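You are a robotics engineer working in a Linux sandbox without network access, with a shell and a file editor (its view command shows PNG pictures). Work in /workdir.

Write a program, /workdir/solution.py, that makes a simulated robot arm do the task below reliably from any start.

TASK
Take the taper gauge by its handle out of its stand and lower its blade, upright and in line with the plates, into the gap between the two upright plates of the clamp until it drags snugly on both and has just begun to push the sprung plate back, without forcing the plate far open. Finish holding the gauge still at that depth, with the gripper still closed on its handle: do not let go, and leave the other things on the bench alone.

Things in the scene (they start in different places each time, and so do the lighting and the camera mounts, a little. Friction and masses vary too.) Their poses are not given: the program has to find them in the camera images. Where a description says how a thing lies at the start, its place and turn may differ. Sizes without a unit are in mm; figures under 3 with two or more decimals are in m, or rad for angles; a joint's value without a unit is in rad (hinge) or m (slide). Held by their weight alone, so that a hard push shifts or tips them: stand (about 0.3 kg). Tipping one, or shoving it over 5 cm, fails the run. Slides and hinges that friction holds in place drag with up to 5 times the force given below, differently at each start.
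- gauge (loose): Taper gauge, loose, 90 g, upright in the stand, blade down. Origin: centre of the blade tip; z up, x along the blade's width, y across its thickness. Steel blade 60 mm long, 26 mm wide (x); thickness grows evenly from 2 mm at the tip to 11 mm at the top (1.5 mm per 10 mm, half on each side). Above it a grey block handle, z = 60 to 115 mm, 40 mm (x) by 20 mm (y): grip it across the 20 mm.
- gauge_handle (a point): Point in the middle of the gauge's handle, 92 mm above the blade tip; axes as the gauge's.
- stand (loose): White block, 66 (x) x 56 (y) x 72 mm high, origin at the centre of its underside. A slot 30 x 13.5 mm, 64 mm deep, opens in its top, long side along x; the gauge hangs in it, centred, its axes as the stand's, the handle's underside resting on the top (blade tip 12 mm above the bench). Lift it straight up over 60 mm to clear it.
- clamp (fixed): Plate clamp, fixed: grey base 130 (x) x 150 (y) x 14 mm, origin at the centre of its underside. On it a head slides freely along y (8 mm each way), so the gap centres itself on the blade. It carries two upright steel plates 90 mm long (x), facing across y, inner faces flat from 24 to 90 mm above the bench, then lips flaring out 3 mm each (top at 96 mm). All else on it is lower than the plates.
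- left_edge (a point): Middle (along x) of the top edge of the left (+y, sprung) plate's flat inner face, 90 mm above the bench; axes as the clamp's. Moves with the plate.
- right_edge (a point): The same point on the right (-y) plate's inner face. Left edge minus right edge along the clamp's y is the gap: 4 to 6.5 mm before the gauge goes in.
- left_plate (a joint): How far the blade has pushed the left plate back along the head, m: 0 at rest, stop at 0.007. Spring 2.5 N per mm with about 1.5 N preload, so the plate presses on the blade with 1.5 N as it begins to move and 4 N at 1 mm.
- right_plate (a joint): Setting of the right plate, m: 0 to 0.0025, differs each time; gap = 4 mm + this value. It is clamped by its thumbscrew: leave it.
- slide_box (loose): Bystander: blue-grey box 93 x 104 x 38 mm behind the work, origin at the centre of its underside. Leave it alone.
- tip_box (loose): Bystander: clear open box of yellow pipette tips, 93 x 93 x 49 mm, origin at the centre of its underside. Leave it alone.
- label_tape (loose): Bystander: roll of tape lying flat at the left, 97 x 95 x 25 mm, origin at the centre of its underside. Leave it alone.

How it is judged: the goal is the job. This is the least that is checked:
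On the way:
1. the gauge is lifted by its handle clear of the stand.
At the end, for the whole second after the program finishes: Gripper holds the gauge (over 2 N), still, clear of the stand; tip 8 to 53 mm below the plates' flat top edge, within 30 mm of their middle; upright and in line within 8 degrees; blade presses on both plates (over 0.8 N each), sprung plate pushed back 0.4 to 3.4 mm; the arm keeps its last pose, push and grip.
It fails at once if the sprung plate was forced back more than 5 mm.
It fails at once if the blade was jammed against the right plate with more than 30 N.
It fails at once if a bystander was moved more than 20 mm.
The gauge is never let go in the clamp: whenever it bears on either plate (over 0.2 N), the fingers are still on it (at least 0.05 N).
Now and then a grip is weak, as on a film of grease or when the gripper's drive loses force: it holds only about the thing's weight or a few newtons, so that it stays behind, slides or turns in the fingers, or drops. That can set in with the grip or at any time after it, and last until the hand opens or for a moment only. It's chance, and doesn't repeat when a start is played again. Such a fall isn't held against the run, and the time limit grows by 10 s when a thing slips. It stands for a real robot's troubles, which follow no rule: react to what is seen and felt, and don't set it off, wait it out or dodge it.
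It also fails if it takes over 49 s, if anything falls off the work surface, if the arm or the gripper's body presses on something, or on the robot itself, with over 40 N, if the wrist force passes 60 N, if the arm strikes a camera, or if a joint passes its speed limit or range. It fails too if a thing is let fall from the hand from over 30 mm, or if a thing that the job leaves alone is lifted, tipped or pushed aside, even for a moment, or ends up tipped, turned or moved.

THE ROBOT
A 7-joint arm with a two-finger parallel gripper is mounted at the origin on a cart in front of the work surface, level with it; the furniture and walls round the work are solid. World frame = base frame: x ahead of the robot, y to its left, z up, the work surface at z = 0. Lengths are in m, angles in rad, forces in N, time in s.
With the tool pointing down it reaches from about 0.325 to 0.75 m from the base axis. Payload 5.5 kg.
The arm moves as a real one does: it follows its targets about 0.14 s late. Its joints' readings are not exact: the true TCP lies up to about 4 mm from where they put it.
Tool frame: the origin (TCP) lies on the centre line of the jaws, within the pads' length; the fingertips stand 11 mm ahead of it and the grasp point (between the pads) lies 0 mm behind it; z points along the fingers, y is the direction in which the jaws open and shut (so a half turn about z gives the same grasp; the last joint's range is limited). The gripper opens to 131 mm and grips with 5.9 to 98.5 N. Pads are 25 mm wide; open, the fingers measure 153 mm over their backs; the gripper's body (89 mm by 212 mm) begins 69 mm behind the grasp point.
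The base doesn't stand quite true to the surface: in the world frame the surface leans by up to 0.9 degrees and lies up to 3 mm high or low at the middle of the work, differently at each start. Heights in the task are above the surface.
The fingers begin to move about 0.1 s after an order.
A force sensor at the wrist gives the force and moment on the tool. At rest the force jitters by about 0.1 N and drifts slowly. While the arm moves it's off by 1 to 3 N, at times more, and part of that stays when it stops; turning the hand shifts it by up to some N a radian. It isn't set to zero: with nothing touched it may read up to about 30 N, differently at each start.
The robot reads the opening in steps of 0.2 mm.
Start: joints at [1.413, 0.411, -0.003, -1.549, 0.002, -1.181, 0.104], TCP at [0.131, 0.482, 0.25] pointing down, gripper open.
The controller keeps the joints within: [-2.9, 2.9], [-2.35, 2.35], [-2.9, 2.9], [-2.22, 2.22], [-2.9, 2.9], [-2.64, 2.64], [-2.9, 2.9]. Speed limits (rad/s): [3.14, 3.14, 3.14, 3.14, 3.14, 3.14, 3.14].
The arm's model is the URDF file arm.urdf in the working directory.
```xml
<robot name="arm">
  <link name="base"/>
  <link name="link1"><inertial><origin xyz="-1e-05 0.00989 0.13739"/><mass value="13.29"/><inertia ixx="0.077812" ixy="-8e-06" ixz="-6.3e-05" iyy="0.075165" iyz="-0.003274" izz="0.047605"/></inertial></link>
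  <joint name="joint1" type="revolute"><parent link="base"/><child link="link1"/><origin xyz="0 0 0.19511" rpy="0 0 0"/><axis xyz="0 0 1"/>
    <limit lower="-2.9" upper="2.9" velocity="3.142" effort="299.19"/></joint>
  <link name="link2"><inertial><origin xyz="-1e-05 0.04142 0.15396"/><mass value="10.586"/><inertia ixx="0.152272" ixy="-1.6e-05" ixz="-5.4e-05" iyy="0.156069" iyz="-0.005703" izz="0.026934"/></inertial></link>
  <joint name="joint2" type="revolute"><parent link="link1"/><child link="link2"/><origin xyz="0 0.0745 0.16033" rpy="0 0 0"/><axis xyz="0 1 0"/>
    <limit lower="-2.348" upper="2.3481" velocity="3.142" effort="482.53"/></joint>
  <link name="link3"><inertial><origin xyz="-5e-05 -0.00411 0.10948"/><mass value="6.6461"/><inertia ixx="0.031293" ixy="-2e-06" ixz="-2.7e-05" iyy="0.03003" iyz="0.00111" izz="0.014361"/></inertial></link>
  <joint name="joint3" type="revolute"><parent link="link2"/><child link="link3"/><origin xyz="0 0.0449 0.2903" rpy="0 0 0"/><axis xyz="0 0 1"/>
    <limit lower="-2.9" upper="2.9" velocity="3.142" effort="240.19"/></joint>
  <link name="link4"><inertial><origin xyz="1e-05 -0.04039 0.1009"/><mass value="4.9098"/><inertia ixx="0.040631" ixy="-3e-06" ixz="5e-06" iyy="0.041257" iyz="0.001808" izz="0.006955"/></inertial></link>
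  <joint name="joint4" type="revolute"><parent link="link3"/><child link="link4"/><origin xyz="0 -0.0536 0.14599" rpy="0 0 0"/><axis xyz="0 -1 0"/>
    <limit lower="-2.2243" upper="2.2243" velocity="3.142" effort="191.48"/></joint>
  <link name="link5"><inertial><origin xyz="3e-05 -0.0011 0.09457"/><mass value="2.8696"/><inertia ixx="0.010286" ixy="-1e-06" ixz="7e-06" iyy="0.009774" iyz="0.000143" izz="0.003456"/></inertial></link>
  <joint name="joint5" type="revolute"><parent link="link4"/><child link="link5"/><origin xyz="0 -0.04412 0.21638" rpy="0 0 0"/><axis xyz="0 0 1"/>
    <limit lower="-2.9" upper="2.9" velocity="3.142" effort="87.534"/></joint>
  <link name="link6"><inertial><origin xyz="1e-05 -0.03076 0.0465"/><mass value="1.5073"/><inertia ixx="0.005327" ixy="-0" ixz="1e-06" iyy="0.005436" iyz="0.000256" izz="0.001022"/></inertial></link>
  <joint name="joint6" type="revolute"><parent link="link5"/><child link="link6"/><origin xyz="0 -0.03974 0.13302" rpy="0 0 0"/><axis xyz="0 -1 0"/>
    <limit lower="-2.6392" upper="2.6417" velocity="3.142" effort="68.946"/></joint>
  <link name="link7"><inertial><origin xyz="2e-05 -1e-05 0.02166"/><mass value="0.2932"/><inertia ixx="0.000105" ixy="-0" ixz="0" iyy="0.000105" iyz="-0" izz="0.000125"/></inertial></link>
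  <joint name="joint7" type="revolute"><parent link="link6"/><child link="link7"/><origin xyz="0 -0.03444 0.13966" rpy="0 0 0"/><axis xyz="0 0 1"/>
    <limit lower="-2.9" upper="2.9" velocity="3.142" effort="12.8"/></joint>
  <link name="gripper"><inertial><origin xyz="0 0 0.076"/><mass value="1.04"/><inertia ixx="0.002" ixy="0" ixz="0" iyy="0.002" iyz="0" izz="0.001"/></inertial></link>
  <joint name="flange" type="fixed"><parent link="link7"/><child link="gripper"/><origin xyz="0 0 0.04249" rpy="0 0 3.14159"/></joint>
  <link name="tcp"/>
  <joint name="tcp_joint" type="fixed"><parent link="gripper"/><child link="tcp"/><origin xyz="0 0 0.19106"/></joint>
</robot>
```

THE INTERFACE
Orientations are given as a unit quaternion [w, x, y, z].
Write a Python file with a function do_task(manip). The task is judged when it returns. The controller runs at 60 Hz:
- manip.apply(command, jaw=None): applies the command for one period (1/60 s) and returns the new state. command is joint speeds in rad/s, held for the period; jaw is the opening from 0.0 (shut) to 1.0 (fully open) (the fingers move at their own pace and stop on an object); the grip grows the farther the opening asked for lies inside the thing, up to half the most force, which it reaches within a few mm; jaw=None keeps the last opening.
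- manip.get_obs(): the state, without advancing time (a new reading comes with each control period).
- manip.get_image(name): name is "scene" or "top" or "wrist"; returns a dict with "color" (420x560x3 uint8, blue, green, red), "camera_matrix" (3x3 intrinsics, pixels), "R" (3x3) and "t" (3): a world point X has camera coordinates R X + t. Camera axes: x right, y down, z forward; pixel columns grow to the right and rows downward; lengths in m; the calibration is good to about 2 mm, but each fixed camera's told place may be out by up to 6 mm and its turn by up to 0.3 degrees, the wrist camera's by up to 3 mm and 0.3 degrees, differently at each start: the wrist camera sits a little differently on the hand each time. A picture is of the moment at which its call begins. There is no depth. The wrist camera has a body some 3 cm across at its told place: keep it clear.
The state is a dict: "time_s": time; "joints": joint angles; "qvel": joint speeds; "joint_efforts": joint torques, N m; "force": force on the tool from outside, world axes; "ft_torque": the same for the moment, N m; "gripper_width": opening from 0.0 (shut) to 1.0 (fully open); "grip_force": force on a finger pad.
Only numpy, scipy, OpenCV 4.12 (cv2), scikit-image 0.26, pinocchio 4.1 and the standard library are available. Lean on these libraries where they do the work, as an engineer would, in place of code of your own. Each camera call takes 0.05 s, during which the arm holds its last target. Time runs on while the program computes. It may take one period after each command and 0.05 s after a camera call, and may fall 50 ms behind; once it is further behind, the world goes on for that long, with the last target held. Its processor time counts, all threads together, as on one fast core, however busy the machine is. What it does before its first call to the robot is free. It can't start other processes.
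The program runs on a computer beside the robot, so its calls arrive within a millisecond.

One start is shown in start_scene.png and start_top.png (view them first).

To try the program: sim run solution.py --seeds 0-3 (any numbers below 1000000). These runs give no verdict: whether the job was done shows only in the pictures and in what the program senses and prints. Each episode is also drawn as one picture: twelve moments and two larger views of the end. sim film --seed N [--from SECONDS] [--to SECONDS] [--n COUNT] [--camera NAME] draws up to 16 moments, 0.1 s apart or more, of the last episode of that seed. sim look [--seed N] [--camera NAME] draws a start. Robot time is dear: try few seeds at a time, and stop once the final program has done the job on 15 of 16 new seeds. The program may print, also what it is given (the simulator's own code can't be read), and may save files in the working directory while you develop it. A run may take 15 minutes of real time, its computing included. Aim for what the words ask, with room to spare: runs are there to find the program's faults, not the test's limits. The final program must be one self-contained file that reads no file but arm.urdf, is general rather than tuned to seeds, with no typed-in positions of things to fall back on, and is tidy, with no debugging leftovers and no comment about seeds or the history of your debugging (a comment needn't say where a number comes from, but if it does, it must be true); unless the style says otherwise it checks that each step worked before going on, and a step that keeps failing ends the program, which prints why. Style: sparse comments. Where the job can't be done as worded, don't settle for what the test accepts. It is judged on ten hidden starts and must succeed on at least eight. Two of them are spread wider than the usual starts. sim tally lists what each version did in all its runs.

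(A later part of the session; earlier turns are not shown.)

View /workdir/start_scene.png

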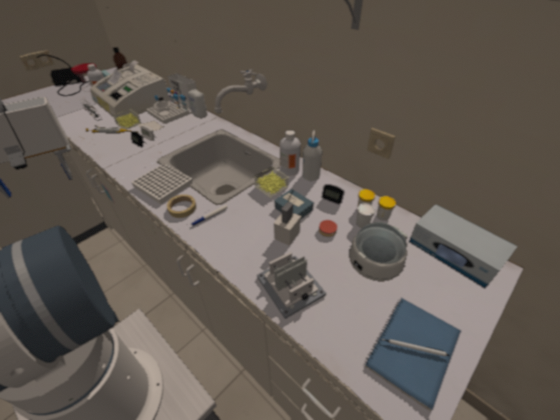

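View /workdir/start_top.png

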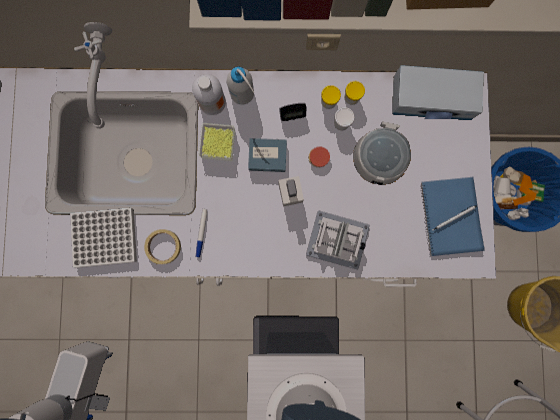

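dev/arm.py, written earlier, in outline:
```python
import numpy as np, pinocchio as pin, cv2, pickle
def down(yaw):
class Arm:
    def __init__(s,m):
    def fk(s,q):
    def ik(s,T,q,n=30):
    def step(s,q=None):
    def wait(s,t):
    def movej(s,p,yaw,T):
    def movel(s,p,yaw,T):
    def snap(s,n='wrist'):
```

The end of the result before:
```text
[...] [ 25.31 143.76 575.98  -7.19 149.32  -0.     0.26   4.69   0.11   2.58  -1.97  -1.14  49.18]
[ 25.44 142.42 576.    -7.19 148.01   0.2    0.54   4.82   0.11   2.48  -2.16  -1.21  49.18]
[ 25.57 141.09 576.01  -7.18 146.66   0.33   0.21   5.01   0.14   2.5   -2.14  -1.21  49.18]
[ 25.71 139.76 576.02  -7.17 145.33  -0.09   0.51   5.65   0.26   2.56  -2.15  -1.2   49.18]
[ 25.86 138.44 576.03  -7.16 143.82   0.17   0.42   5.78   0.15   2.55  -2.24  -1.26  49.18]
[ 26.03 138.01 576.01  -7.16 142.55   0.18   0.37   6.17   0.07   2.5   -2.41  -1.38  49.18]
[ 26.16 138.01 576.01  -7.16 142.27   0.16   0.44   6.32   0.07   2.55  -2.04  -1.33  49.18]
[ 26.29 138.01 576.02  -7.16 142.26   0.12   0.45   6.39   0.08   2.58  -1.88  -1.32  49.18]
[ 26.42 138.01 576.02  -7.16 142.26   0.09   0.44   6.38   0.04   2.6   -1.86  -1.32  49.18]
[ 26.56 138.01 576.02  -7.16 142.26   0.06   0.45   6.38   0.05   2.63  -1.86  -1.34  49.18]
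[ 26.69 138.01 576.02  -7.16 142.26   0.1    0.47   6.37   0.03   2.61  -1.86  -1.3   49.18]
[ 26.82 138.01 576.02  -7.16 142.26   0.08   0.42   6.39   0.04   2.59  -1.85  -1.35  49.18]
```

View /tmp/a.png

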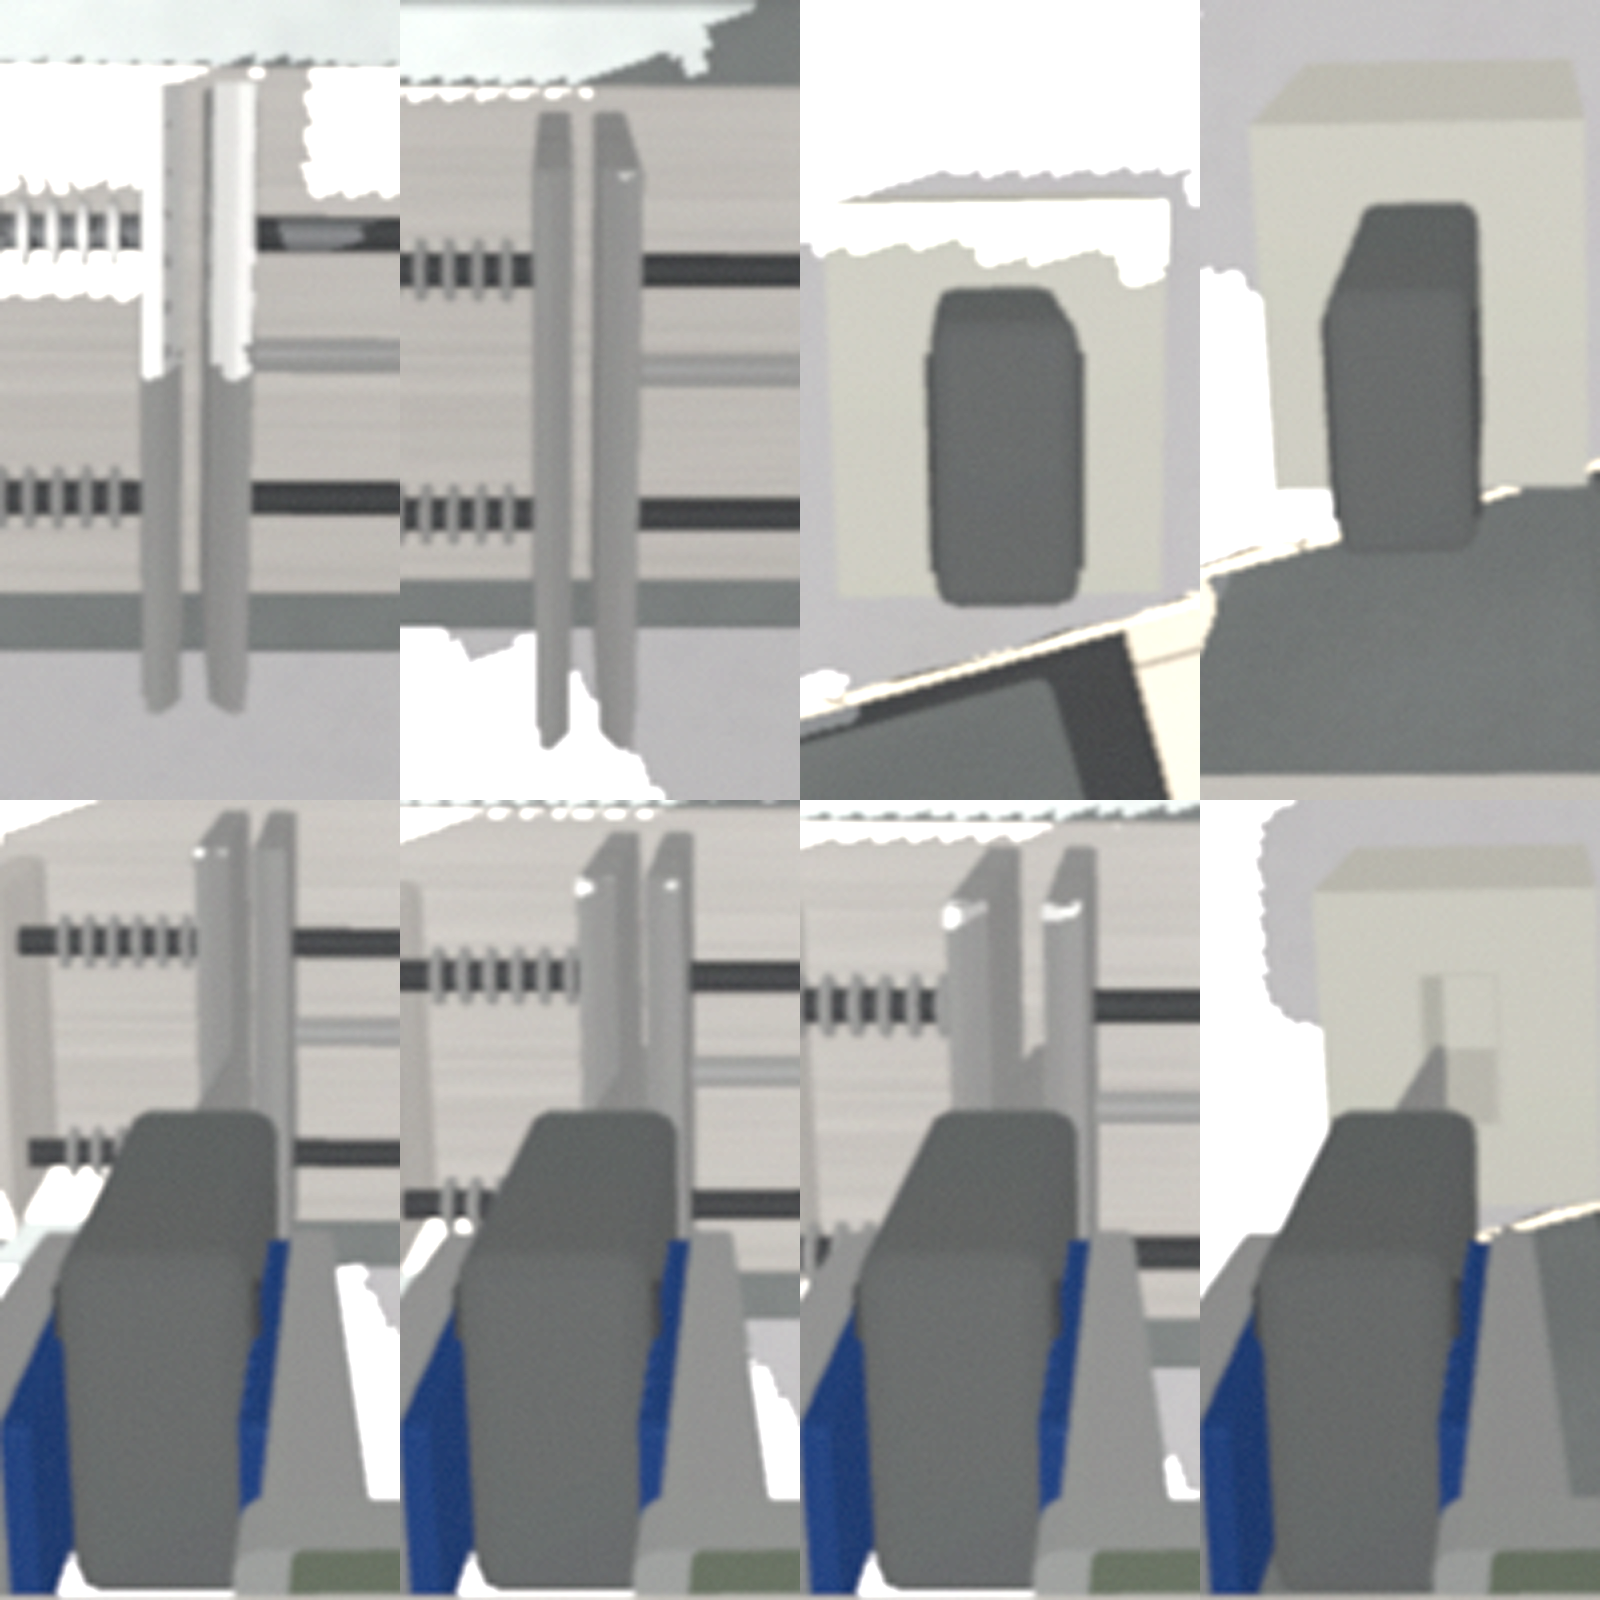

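```bash
cd /workdir; mkdir -p data/top; for s in $(seq 0 59); do p=$(sim look --seed $s --camera top | awk '{print $2}'); cp $p data/top/$s.png; done
cat > dev/calib_top.py <<'E'
import cv2,numpy as np,pickle,sys
sys.path.insert(0,'dev');from arm import back
ref=pickle.load(open('data/start_0.pkl','rb'))['top']
sift=cv2.SIFT_create(contrastThreshold=.02);mask=np.zeros((420,560),np.uint8);mask[85:285,20:500]=255
k0,d0=sift.detectAndCompute(ref['color'],mask);out=[]
for s in range(60):
    im=cv2.imread(f'data/top/{s}.png');k,d=sift.detectAndCompute(im,None)
    m=[a for a,b in cv2.BFMatcher().knnMatch(d0,d,k=2) if a.distance<.85*b.distance]
    P=np.array([back(ref,k0[a.queryIdx].pt,.015) for a in m]);uv=np.array([k[a.trainIdx].pt for a in m])
    R=np.array(ref['R']);o=-R.T@ref['t'];K=np.array(ref['camera_matrix'])
    ok=np.linalg.norm(uv-np.array([k0[a.queryIdx].pt for a in m]),axis=1)<45
    A,inl=cv2.estimateAffinePartial2D(np.array([k0[a.queryIdx].pt for a in m])[ok],uv[ok],ransacReprojThreshold=2)
    out.append(dict(color=im,camera_matrix=np.vstack([A,[0,0,1]])@K,R=R,t=ref['t']));print(inl.sum(),end=' ')
pickle.dump(out,open('data/tops.pkl','wb'))
E
python3 dev/calib_top.py
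cat > dev/vision.py <<'E'
import cv2
import numpy as np
import pinocchio as pin
from scipy.optimize import minimize
from scipy.spatial.transform import Rotation
from skimage.feature import peak_local_max

cv2.setNumThreads(1)

MM = 1e-3
DEG = np.pi / 180
X, Y, Z = np.eye(3)

HANDLE_HALF = np.array([20, 10, 27.5]) * MM
HANDLE_MIDDLE = 87.5 * MM
HANDLE_ROUNDING = 2.5 * MM
STAND_HALF = np.array([33, 28]) * MM
STAND_TOP = 72 * MM
TIP_IN_STAND = 12 * MM
BASE_HALF = np.array([65, 75]) * MM
BASE_TOP = 14 * MM
SCREW_AT = np.array([55, 65, 15.5]) * MM
SCREW_RADIUS = 4.5 * MM
PLATE_BOTTOM, FLAT_TOP, PLATE_TOP = 24 * MM, 90 * MM, 96 * MM
PLATE_THICKNESS = 6 * MM
LIP = 3 * MM
PAD_HALF_WIDTH = 12.5 * MM
PAD_TIP = 11 * MM


# ---------------------------------------------------------------- edge models

def line(a, b, count, signed=False):
    """Edge samples as rows (point, tangent, signed); a signed edge is dark on its left as seen by the camera."""
    a, b = np.asarray(a, float), np.asarray(b, float)
    points = a + np.outer((np.arange(count) + 0.5) / count, b - a)
    return np.c_[points, np.tile((b - a) / np.linalg.norm(b - a), (count, 1)), np.full(count, signed)]


def rectangle(half, z, count, signed=False):
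    corners = [(half[0] * i, half[1] * j, z) for i, j in ((1, 1), (-1, 1), (-1, -1), (1, -1))]
    return np.vstack([line(corners[k - 1], corners[k], count, signed) for k in range(4)])


def dark_disc(centre, radius, count):
    a = np.arange(count) * 2 * np.pi / count
    return np.c_[centre + radius * np.c_[np.cos(a), np.sin(a), 0 * a], -np.sin(a), np.cos(a), 0 * a, np.ones(count)]


def handle_outline(eye, count):
    """Silhouette of the dark, rounded handle seen from `eye`, all in the gauge's frame."""
    half, rows = HANDLE_HALF - HANDLE_ROUNDING, []
    for axis in range(3):
        u, v, w = np.roll(np.eye(3), -axis, 0)
        for a, b in ((v, w), (v, -w), (-v, w), (-v, -w)):
            middle = HANDLE_MIDDLE * Z + (a + b) * half
            sight = middle - eye
            if (sight @ a) * (sight @ b) < 0:
                normal = np.cross(u, sight) / np.linalg.norm(np.cross(u, sight))
                side = np.sign(normal @ (a + b))
                middle, reach = middle + side * normal * HANDLE_ROUNDING, -side * u * half
                rows.append(line(middle - reach, middle + reach, count, True))
    return np.vstack(rows)


def stand_edges(eye, count):
    outline = handle_outline(eye - TIP_IN_STAND * Z, count)
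    outline[:, 2] += TIP_IN_STAND
    return np.vstack([outline, rectangle(STAND_HALF, STAND_TOP, count)])


def base_edges(count):
    screws = [dark_disc(SCREW_AT * (i, j, 1), SCREW_RADIUS, count) for i in (1, -1) for j in (1, -1)]
    return np.vstack(screws + [rectangle(BASE_HALF, BASE_TOP, count, True)])


def plate_lines(offsets, x_range, count):
    """Lines along the plates, each given as (y, z)."""
    return np.vstack([line((x_range[0], y, z), (x_range[1], y, z), count) for y, z in offsets])


def clamp_edges(count):
    plates = plate_lines([(side * 8.5 * MM, PLATE_TOP) for side in (1, -1)], (-45 * MM, 45 * MM), count)
    return np.vstack([base_edges(count), plates])


def turn(axis, angle):
    return Rotation.from_rotvec(np.multiply.outer(angle, axis)).as_matrix()


def placed(edges, axis=Z):
    """Model with the parameters (x, y, z, turn about `axis`)."""
    def model(params):
        rotation = turn(axis, params[:, 3]).transpose(0, 2, 1)
        return edges[:, :3] @ rotation + params[:, None, :3], edges[:, 3:6] @ rotation, edges[:, 6] > 0
    return model


def frame(pose, axis=Z):
    return pin.SE3(turn(axis, pose[3]), np.array(pose[:3]))


# ---------------------------------------------------------------- edge fitting

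class View:
    """A picture, with its camera's pose in the frame that models are given in."""

    def __init__(self, shade, matrix, camera):
        self.shade, self.matrix, self.camera = shade, matrix, camera
        self.gradients = {}

    @classmethod
    def of(cls, shot, tint=(1 / 3, 1 / 3, 1 / 3)):
        shade = np.log(shot["color"].astype(np.float32) + 10) @ np.float32(tint)
        camera = pin.SE3(np.array(shot["R"], float), np.array(shot["t"], float)).inverse()
        return cls(shade, np.array(shot["camera_matrix"], float), camera)

    def within(self, origin):
        return View(self.shade, self.matrix, origin.inverse() * self.camera)

    def homogeneous(self, vectors):
        return vectors @ (self.camera.rotation @ self.matrix.T)

    def pixels(self, points):
        h = self.homogeneous(points - self.camera.translation)
        return (h[..., :2] / h[..., 2:]).astype(np.float32)

    def support(self, points, tangents, signed, blur):
        """How well each of a batch of models lies on the picture's edges."""
        if blur not in self.gradients:
            smooth = cv2.GaussianBlur(self.shade, None, blur)
            self.gradients[blur] = cv2.merge([cv2.Scharr(smooth, -1, *d, scale=blur / 32) for d in ((1, 0), (0, 1))])
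        at, h = self.pixels(points), self.homogeneous(tangents)
        tx, ty = h[..., 0] - at[..., 0] * h[..., 2], h[..., 1] - at[..., 1] * h[..., 2]
        g = cv2.remap(self.gradients[blur], at, None, cv2.INTER_CUBIC if blur < 1 else cv2.INTER_LINEAR)
        across, along = g[..., 1] * tx - g[..., 0] * ty, g[..., 0] * tx + g[..., 1] * ty
        edge = (np.where(signed, across, np.abs(across)) - np.abs(along)) / np.hypot(tx, ty)
        return np.log1p(np.maximum(edge, 0) / 0.02).mean(1)


def total_support(pairs, params, blur):
    return np.mean([view.support(*model(params), blur) for view, model in pairs], 0)


def search(pairs, guess, span, step, blur):
    """Best parameters on a grid, for a list of (view, model)."""
    axes = [g + np.arange(-round(s / d), round(s / d) + 1) * d if s else [g] for g, s, d in zip(guess, span, step)]
    grid = np.stack(np.meshgrid(*axes), -1).reshape(-1, len(guess))
    score = np.concatenate([total_support(pairs, grid[k:k + 500], blur) for k in range(0, len(grid), 500)])
    return grid[score.argmax()], score.max()


def refine(pairs, guess, step, blur=0.8):
    """Local optimum near `guess`; parameters whose step is zero stay fixed."""
    basis = np.diag(step)[np.flatnonzero(step)]
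    n = len(basis)
    best = minimize(lambda u: -total_support(pairs, (guess + u @ basis)[None], blur)[0], np.zeros(n),
                    method="Nelder-Mead",
                    options=dict(initial_simplex=np.vstack([np.zeros(n), np.eye(n)]), xatol=0.05, fatol=1e-3))
    return guess + best.x @ basis, -best.fun


# ---------------------------------------------------------------- finding things

def plan_view(view, z, cell):
    """The picture redrawn on the level plane at height z, over the arm's reach."""
    x, y = np.meshgrid(np.arange(0.25, 0.85, cell), np.arange(-0.55, 0.55, cell), indexing="ij")
    points = np.stack([x, y, np.full_like(x, z)], -1)
    reach = np.hypot(x, y)
    return cv2.remap(view.shade, view.pixels(points), None, cv2.INTER_LINEAR), points, (reach > 0.3) & (reach < 0.8)


def half_turn(angle):
    return (angle + np.pi / 2) % np.pi - np.pi / 2


def rank_places(view, places, edges_from, span):
    found = []
    for x, y, _ in places:
        pair = [(view, placed(edges_from(np.array([x, y, 0]))))]
        pose, _ = search(pair, (x, y, 0, 0), (span, span, 0, 90 * DEG), (4 * MM, 4 * MM, 0, 7.5 * DEG), 1.0)
        found.append(search(pair, pose, (3 * MM, 3 * MM, 0, 6 * DEG), (1.5 * MM, 1.5 * MM, 0, 2 * DEG), 0.7))
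    return sorted(found, key=lambda f: -f[1])
E
python3 - <<'E'
import sys;sys.path.insert(0,'/workdir/dev')
import pickle
from vision import *
np.set_printoptions(precision=2,suppress=True,linewidth=200)
S,L=pickle.load(open('/workdir/data/p3.pkl','rb'))
import vision
c=np.array([.5761,-.0054,.002,-.333])
for i in (2,3,4,5):
    v=View.of(S[i])
    for nm,e in (('all',base_edges(12)),('scr',base_edges(12)[:48]),('rect',base_edges(12)[48:])):
        p,s=refine([(v,placed(e))],c,[MM,MM,2*MM,DEG]);print(i,nm,p*1e3,s)
for r in (3.5,4,4.5,5,5.5):
    vision.SCREW_RADIUS=r*MM;print(r,refine([(View.of(S[3]),placed(base_edges(12)[:48]))],c,[MM,MM,2*MM,DEG])[1])
E
```

```text
56 643 38 50 60 47 67 76 54 44 71 29 68 55 35 59 71 78 56 54 19 89 65 32 74 30 51 92 78 57 39 52 58 43 70 53 51 56 30 40 53 45 31 54 53 33 42 42 68 53 37 39 24 65 56 56 64 37 51 55 2 all [ 575.4    -4.52   -0.48 -338.64] 1.7829734152817396
2 scr [ 575.37   -4.53   -0.32 -338.09] 1.9273003158742366
2 rect [ 575.51   -4.54   -1.17 -340.75] 1.6549864009087303
3 all [ 575.16   -5.1    -0.27 -341.03] 1.6122764940193217
3 scr [ 574.99   -5.12    1.15 -341.37] 1.7271319849251423
3 rect [ 575.22   -5.06   -1.41 -340.61] 1.5966204215445448
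4 all [ 575.71   -5.33   -0.16 -338.66] 1.3240346951200248
4 scr [ 575.4    -5.15    1.35 -338.2 ] 1.290137450759021
4 rect [ 575.99   -5.11   -1.11 -340.95] 1.4974603437783784
5 all [ 575.83   -4.7     0.51 -339.13] 1.58658251849635
5 scr [ 575.48   -4.52    1.51 -340.57] 1.6474370681080164
5 rect [ 576.37   -5.01   -0.45 -335.5 ] 1.697798574135459
3.5 1.3963865914299436
4 1.6820510079385713
4.5 1.7271319849251423
5 1.5401635458498937
5.5 1.1104826359774844
```

```bash
cd /workdir; sed -i 's/\[55, 65, 15.5\]/[55, 65, 16.5]/; s/SCREW_RADIUS = 4.5/SCREW_RADIUS = 4.3/; s/^BASE_TOP = 14/BASE_TOP = 13/' dev/vision.py
cat >> dev/vision.py <<'E'


def clamp_candidates(view):
    """Clamp poses that fit the overhead picture, best first, tried where the bench is rich in edges."""
    cell = 3 * MM
    plan, points, reachable = plan_view(view, 2 * BASE_TOP, cell)
    edges = np.minimum(np.hypot(*np.gradient(plan)), 0.1)
    density = cv2.GaussianBlur(edges, None, 35 * MM / cell)
    peaks = peak_local_max(density * reachable, min_distance=8, num_peaks=8)
    return rank_places(view, points[tuple(peaks.T)], lambda place: clamp_edges(5), 24 * MM)


def stand_candidates(view, clamp):
    """Stand poses that fit the overhead picture, best first, tried at dark spots of the handle's size."""
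    cell = 3 * MM
    plan, points, reachable = plan_view(view, TIP_IN_STAND + HANDLE_MIDDLE, cell)
    darkness = cv2.GaussianBlur(plan, None, 16 * MM / cell) - cv2.GaussianBlur(plan, None, 9 * MM / cell)
    free = np.linalg.norm(points[..., :2] - clamp[:2], axis=-1) > BASE_HALF[1]
    peaks = peak_local_max(darkness * reachable * free, min_distance=5, num_peaks=24)
    outline = np.vstack([rectangle(HANDLE_HALF, TIP_IN_STAND + HANDLE_MIDDLE + HANDLE_HALF[2], 4, True),
                         rectangle(STAND_HALF, STAND_TOP, 4)])
    return rank_places(view, points[tuple(peaks.T)], lambda place: outline, 8 * MM)
E
cat > dev/ttop.py <<'E'
import sys;sys.path.insert(0,'/workdir/dev')
import pickle,time
from vision import *
np.set_printoptions(precision=2,suppress=True,linewidth=200)
T=pickle.load(open('/workdir/data/tops.pkl','rb'));O=[]
for s,c in enumerate(T):
    t=time.process_time();v=View.of(c);C=clamp_candidates(v);G=stand_candidates(v,C[0][0]);t=time.process_time()-t
    print(s,C[0][0],np.array([x[1] for x in C[:3]]),G[0][0],np.array([x[1] for x in G[:3]]),round(t,2))
    im=cv2.resize(c['color'][130:290,170:450],None,fx=1,fy=1)
    for p,e,col in ((C[0][0],clamp_edges(8),(0,0,255)),(G[0][0],rectangle(STAND_HALF,STAND_TOP,8),(0,255,0))):
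        for u in v.pixels(placed(e)(p[None])[0])[0]:cv2.circle(im,(round(u[0])-170,round(u[1])-130),0,col)
    cv2.putText(im,str(s),(0,15),0,.5,(0,255,255));O.append(im)
cv2.imwrite('/tmp/a.png',np.vstack([np.hstack(O[i:i+6]) for i in range(0,60,6)]))
E
python3 dev/ttop.py
```

View /tmp/a.png

```text
0 [ 0.57 -0.    0.   -0.32] [1.59 0.67 0.63] [0.8  0.03 0.   0.03] [1.49 1.46 1.35] 0.25
1 [ 0.5  -0.08  0.    0.33] [1.73 0.68 0.61] [ 0.8   0.04  0.   -1.57] [1.56 1.5  1.26] 0.25
2 [ 0.52  0.16  0.   -0.3 ] [1.73 0.69 0.58] [0.8  0.03 0.   0.23] [1.47 1.43 1.38] 0.27
3 [0.49 0.15 0.   0.2 ] [1.69 0.67 0.51] [ 0.42 -0.13  0.   -0.65] [1.64 1.48 1.45] 0.25
4 [ 0.48  0.13  0.   -0.3 ] [1.54 0.63 0.55] [0.8  0.03 0.   0.23] [1.45 1.36 1.23] 0.24
5 [ 0.49 -0.09  0.   -0.13] [1.71 0.69 0.52] [0.8  0.03 0.   0.23] [1.57 1.46 0.97] 0.24
6 [ 0.44  0.13  0.   -0.1 ] [1.5  0.52 0.47] [0.8  0.04 0.   0.16] [1.2  1.18 1.15] 0.27
7 [ 0.49 -0.07  0.   -0.2 ] [1.83 0.7  0.54] [0.8  0.03 0.   0.23] [1.46 1.42 1.36] 0.25
8 [0.52 0.11 0.   0.19] [1.44 0.63 0.53] [0.8  0.03 0.   0.03] [1.56 1.45 1.44] 0.24
9 [ 0.49 -0.05  0.    0.19] [1.64 0.62 0.57] [0.79 0.07 0.   0.13] [1.53 1.51 1.08] 0.24
10 [ 0.54 -0.06  0.    0.06] [1.52 0.69 0.53] [0.8  0.02 0.   0.03] [1.41 1.23 1.18] 0.24
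11 [ 0.53  0.11  0.   -0.32] [1.38 0.66 0.62] [0.8  0.03 0.   0.26] [1.57 1.45 1.14] 0.24
12 [ 0.47 -0.08  0.   -0.23] [1.63 0.64 0.59] [0.79 0.04 0.   0.19] [1.58 1.48 1.45] 0.23
13 [ 0.5  -0.05  0.   -0.17] [1.52 0.53 0.49] [ 0.57  0.17  0.   -0.68] [1.28 1.15 1.09] 0.23
14 [ 0.46 -0.15  0.    0.26] [1.71 0.57 0.57] [0.8  0.03 0.   0.03] [1.52 1.47 1.27] 0.23
15 [ 0.45  0.12  0.   -0.32] [1.37 0.5  0.49] [ 0.57 -0.11  0.    0.23] [1.31 1.16 1.03] 0.23
16 [ 0.53 -0.12  0.   -0.1 ] [1.67 0.58 0.57] [0.79 0.07 0.   0.17] [1.51 1.49 1.07] 0.23
17 [ 0.48  0.12  0.   -0.1 ] [1.53 0.7  0.54] [0.8  0.03 0.   0.03] [1.19 1.14 1.08] 0.23
18 [ 0.49 -0.06  0.   -0.3 ] [1.74 0.67 0.62] [0.79 0.07 0.   0.17] [1.61 1.53 1.3 ] 0.26
19 [ 0.5  -0.15  0.   -0.3 ] [1.69 0.71 0.56] [0.8  0.03 0.   0.13] [1.45 1.32 1.27] 0.24
20 [ 0.5  -0.15  0.    0.  ] [1.32 0.72 0.59] [0.8  0.03 0.   0.07] [1.59 1.36 1.14] 0.23
21 [ 0.53  0.15  0.   -0.3 ] [1.41 0.53 0.46] [ 0.51 -0.12  0.   -0.52] [1.23 1.13 1.11] 0.24
22 [ 0.49 -0.09  0.    0.1 ] [1.58 0.61 0.5 ] [0.8  0.03 0.   0.19] [1.47 1.39 1.38] 0.23
23 [ 0.51  0.18  0.   -0.26] [1.7  0.72 0.53] [0.8  0.03 0.   0.33] [1.44 1.43 1.06] 0.23
24 [ 0.5  -0.11  0.    0.  ] [1.53 0.59 0.58] [0.79 0.07 0.   0.17] [1.5  1.49 1.02] 0.23
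25 [ 0.49  0.09  0.   -0.1 ] [1.28 0.55 0.5 ] [0.8  0.03 0.   0.26] [1.13 1.05 1.04] 0.24
26 [0.5  0.07 0.   0.13] [1.39 0.62 0.53] [ 0.44 -0.11  0.   -0.36] [1.34 1.27 1.24] 0.23
27 [ 0.51 -0.2   0.   -0.13] [1.78 0.71 0.62] [ 0.8   0.04  0.   -1.34] [1.56 1.43 1.37] 0.24
28 [ 0.51  0.14  0.   -0.32] [1.68 0.76 0.6 ] [0.79 0.07 0.   0.13] [1.61 1.57 1.28] 0.24
29 [ 0.52  0.02  0.   -0.17] [1.74 0.7  0.5 ] [ 0.47 -0.16  0.   -0.26] [1.47 1.45 1.45] 0.24
30 [0.54 0.02 0.   0.07] [1.63 0.71 0.68] [0.8  0.04 0.   0.2 ] [1.33 1.33 1.2 ] 0.24
31 [ 0.51 -0.17  0.   -0.03] [1.54 0.71 0.65] [ 0.8   0.04  0.   -1.5 ] [1.49 1.44 1.18] 0.24
32 [ 0.48 -0.16  0.   -0.13] [1.63 0.66 0.65] [0.8  0.03 0.   0.26] [1.48 1.46 1.13] 0.23
33 [ 0.53 -0.12  0.   -0.17] [1.48 0.62 0.61] [0.8  0.03 0.   0.19] [1.52 1.44 1.12] 0.24
34 [0.49 0.14 0.   0.1 ] [1.32 0.51 0.43] [ 0.55 -0.1   0.    0.06] [1.21 1.07 1.02] 0.24
35 [ 0.5  -0.11  0.    0.3 ] [1.38 0.5  0.49] [0.56 0.15 0.   0.03] [1.2  1.06 1.01] 0.23
36 [ 0.47  0.18  0.   -0.06] [1.53 0.58 0.45] [ 0.47 -0.22  0.   -0.13] [1.28 1.17 1.08] 0.23
37 [ 0.45 -0.04  0.    0.13] [1.62 0.69 0.55] [0.8  0.03 0.   0.16] [1.45 1.4  1.22] 0.24
38 [0.46 0.16 0.   0.1 ] [1.54 0.59 0.51] [ 0.52 -0.14  0.   -0.03] [1.53 1.17 1.16] 0.25
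39 [ 0.45 -0.1   0.   -0.13] [1.6  0.6  0.45] [0.79 0.07 0.   0.2 ] [1.53 1.45 1.32] 0.24
40 [ 0.47 -0.11  0.   -0.3 ] [1.47 0.63 0.56] [0.8  0.03 0.   0.06] [1.26 1.19 1.17] 0.23
41 [0.51 0.11 0.   0.23] [1.52 0.59 0.55] [ 0.47 -0.11  0.    0.46] [1.43 1.14 0.95] 0.24
42 [0.53 0.05 0.   0.13] [1.31 0.61 0.55] [ 0.44 -0.18  0.   -0.19] [1.27 1.19 1.08] 0.23
43 [0.47 0.05 0.   0.23] [1.63 0.66 0.61] [0.8  0.03 0.   0.  ] [1.54 1.45 1.38] 0.24
44 [0.53 0.09 0.   0.33] [1.67 0.65 0.64] [0.8  0.04 0.   0.19] [1.55 1.5  1.49] 0.23
45 [0.55 0.17 0.   0.23] [1.7  0.63 0.57] [ 0.8   0.06  0.   -1.24] [1.46 1.42 1.22] 0.23
46 [0.56 0.07 0.   0.1 ] [1.5  0.61 0.55] [0.8  0.03 0.   0.07] [1.6  1.45 1.31] 0.24
47 [ 0.54  0.1   0.   -0.3 ] [1.7  0.6  0.58] [0.79 0.07 0.   0.2 ] [1.55 1.46 1.3 ] 0.24
48 [0.45 0.11 0.   0.13] [1.5  0.68 0.65] [ 0.8   0.04  0.   -1.5 ] [1.64 1.52 1.21] 0.23
49 [0.52 0.12 0.   0.1 ] [1.55 0.58 0.55] [ 0.49 -0.1   0.    0.62] [1.25 1.22 1.13] 0.23
50 [ 0.45  0.18  0.   -0.13] [1.67 0.75 0.71] [0.8  0.03 0.   0.1 ] [1.51 1.39 1.32] 0.23
51 [ 0.46 -0.21  0.   -0.23] [1.76 0.67 0.58] [0.8  0.03 0.   0.16] [1.47 1.42 1.17] 0.23
52 [ 0.52 -0.1   0.   -0.32] [1.5  0.7  0.51] [0.8  0.03 0.   0.16] [1.45 1.45 1.26] 0.23
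53 [ 0.54 -0.07  0.    0.3 ] [1.69 0.67 0.58] [0.8  0.04 0.   0.19] [1.52 1.43 1.25] 0.23
54 [ 0.51 -0.21  0.    0.07] [1.44 0.5  0.5 ] [0.79 0.04 0.   0.16] [1.07 1.04 1.04] 0.24
55 [ 0.54 -0.02  0.   -0.2 ] [1.52 0.65 0.63] [0.8  0.03 0.   0.26] [1.4  1.36 1.15] 0.23
56 [0.56 0.08 0.   0.17] [1.55 0.72 0.68] [ 0.8   0.06  0.   -1.34] [1.65 1.51 1.33] 0.23
57 [ 0.49  0.07  0.   -0.1 ] [1.48 0.7  0.59] [0.79 0.03 0.   0.26] [1.52 1.5  1.45] 0.23
58 [ 0.5 -0.1  0.  -0.2] [1.66 0.51 0.49] [ 0.54  0.19  0.   -0.17] [1.22 1.12 1.08] 0.24
59 [ 0.45 -0.18  0.   -0.1 ] [1.69 0.61 0.57] [0.8  0.03 0.   0.23] [1.56 1.41 1.11] 0.23
```

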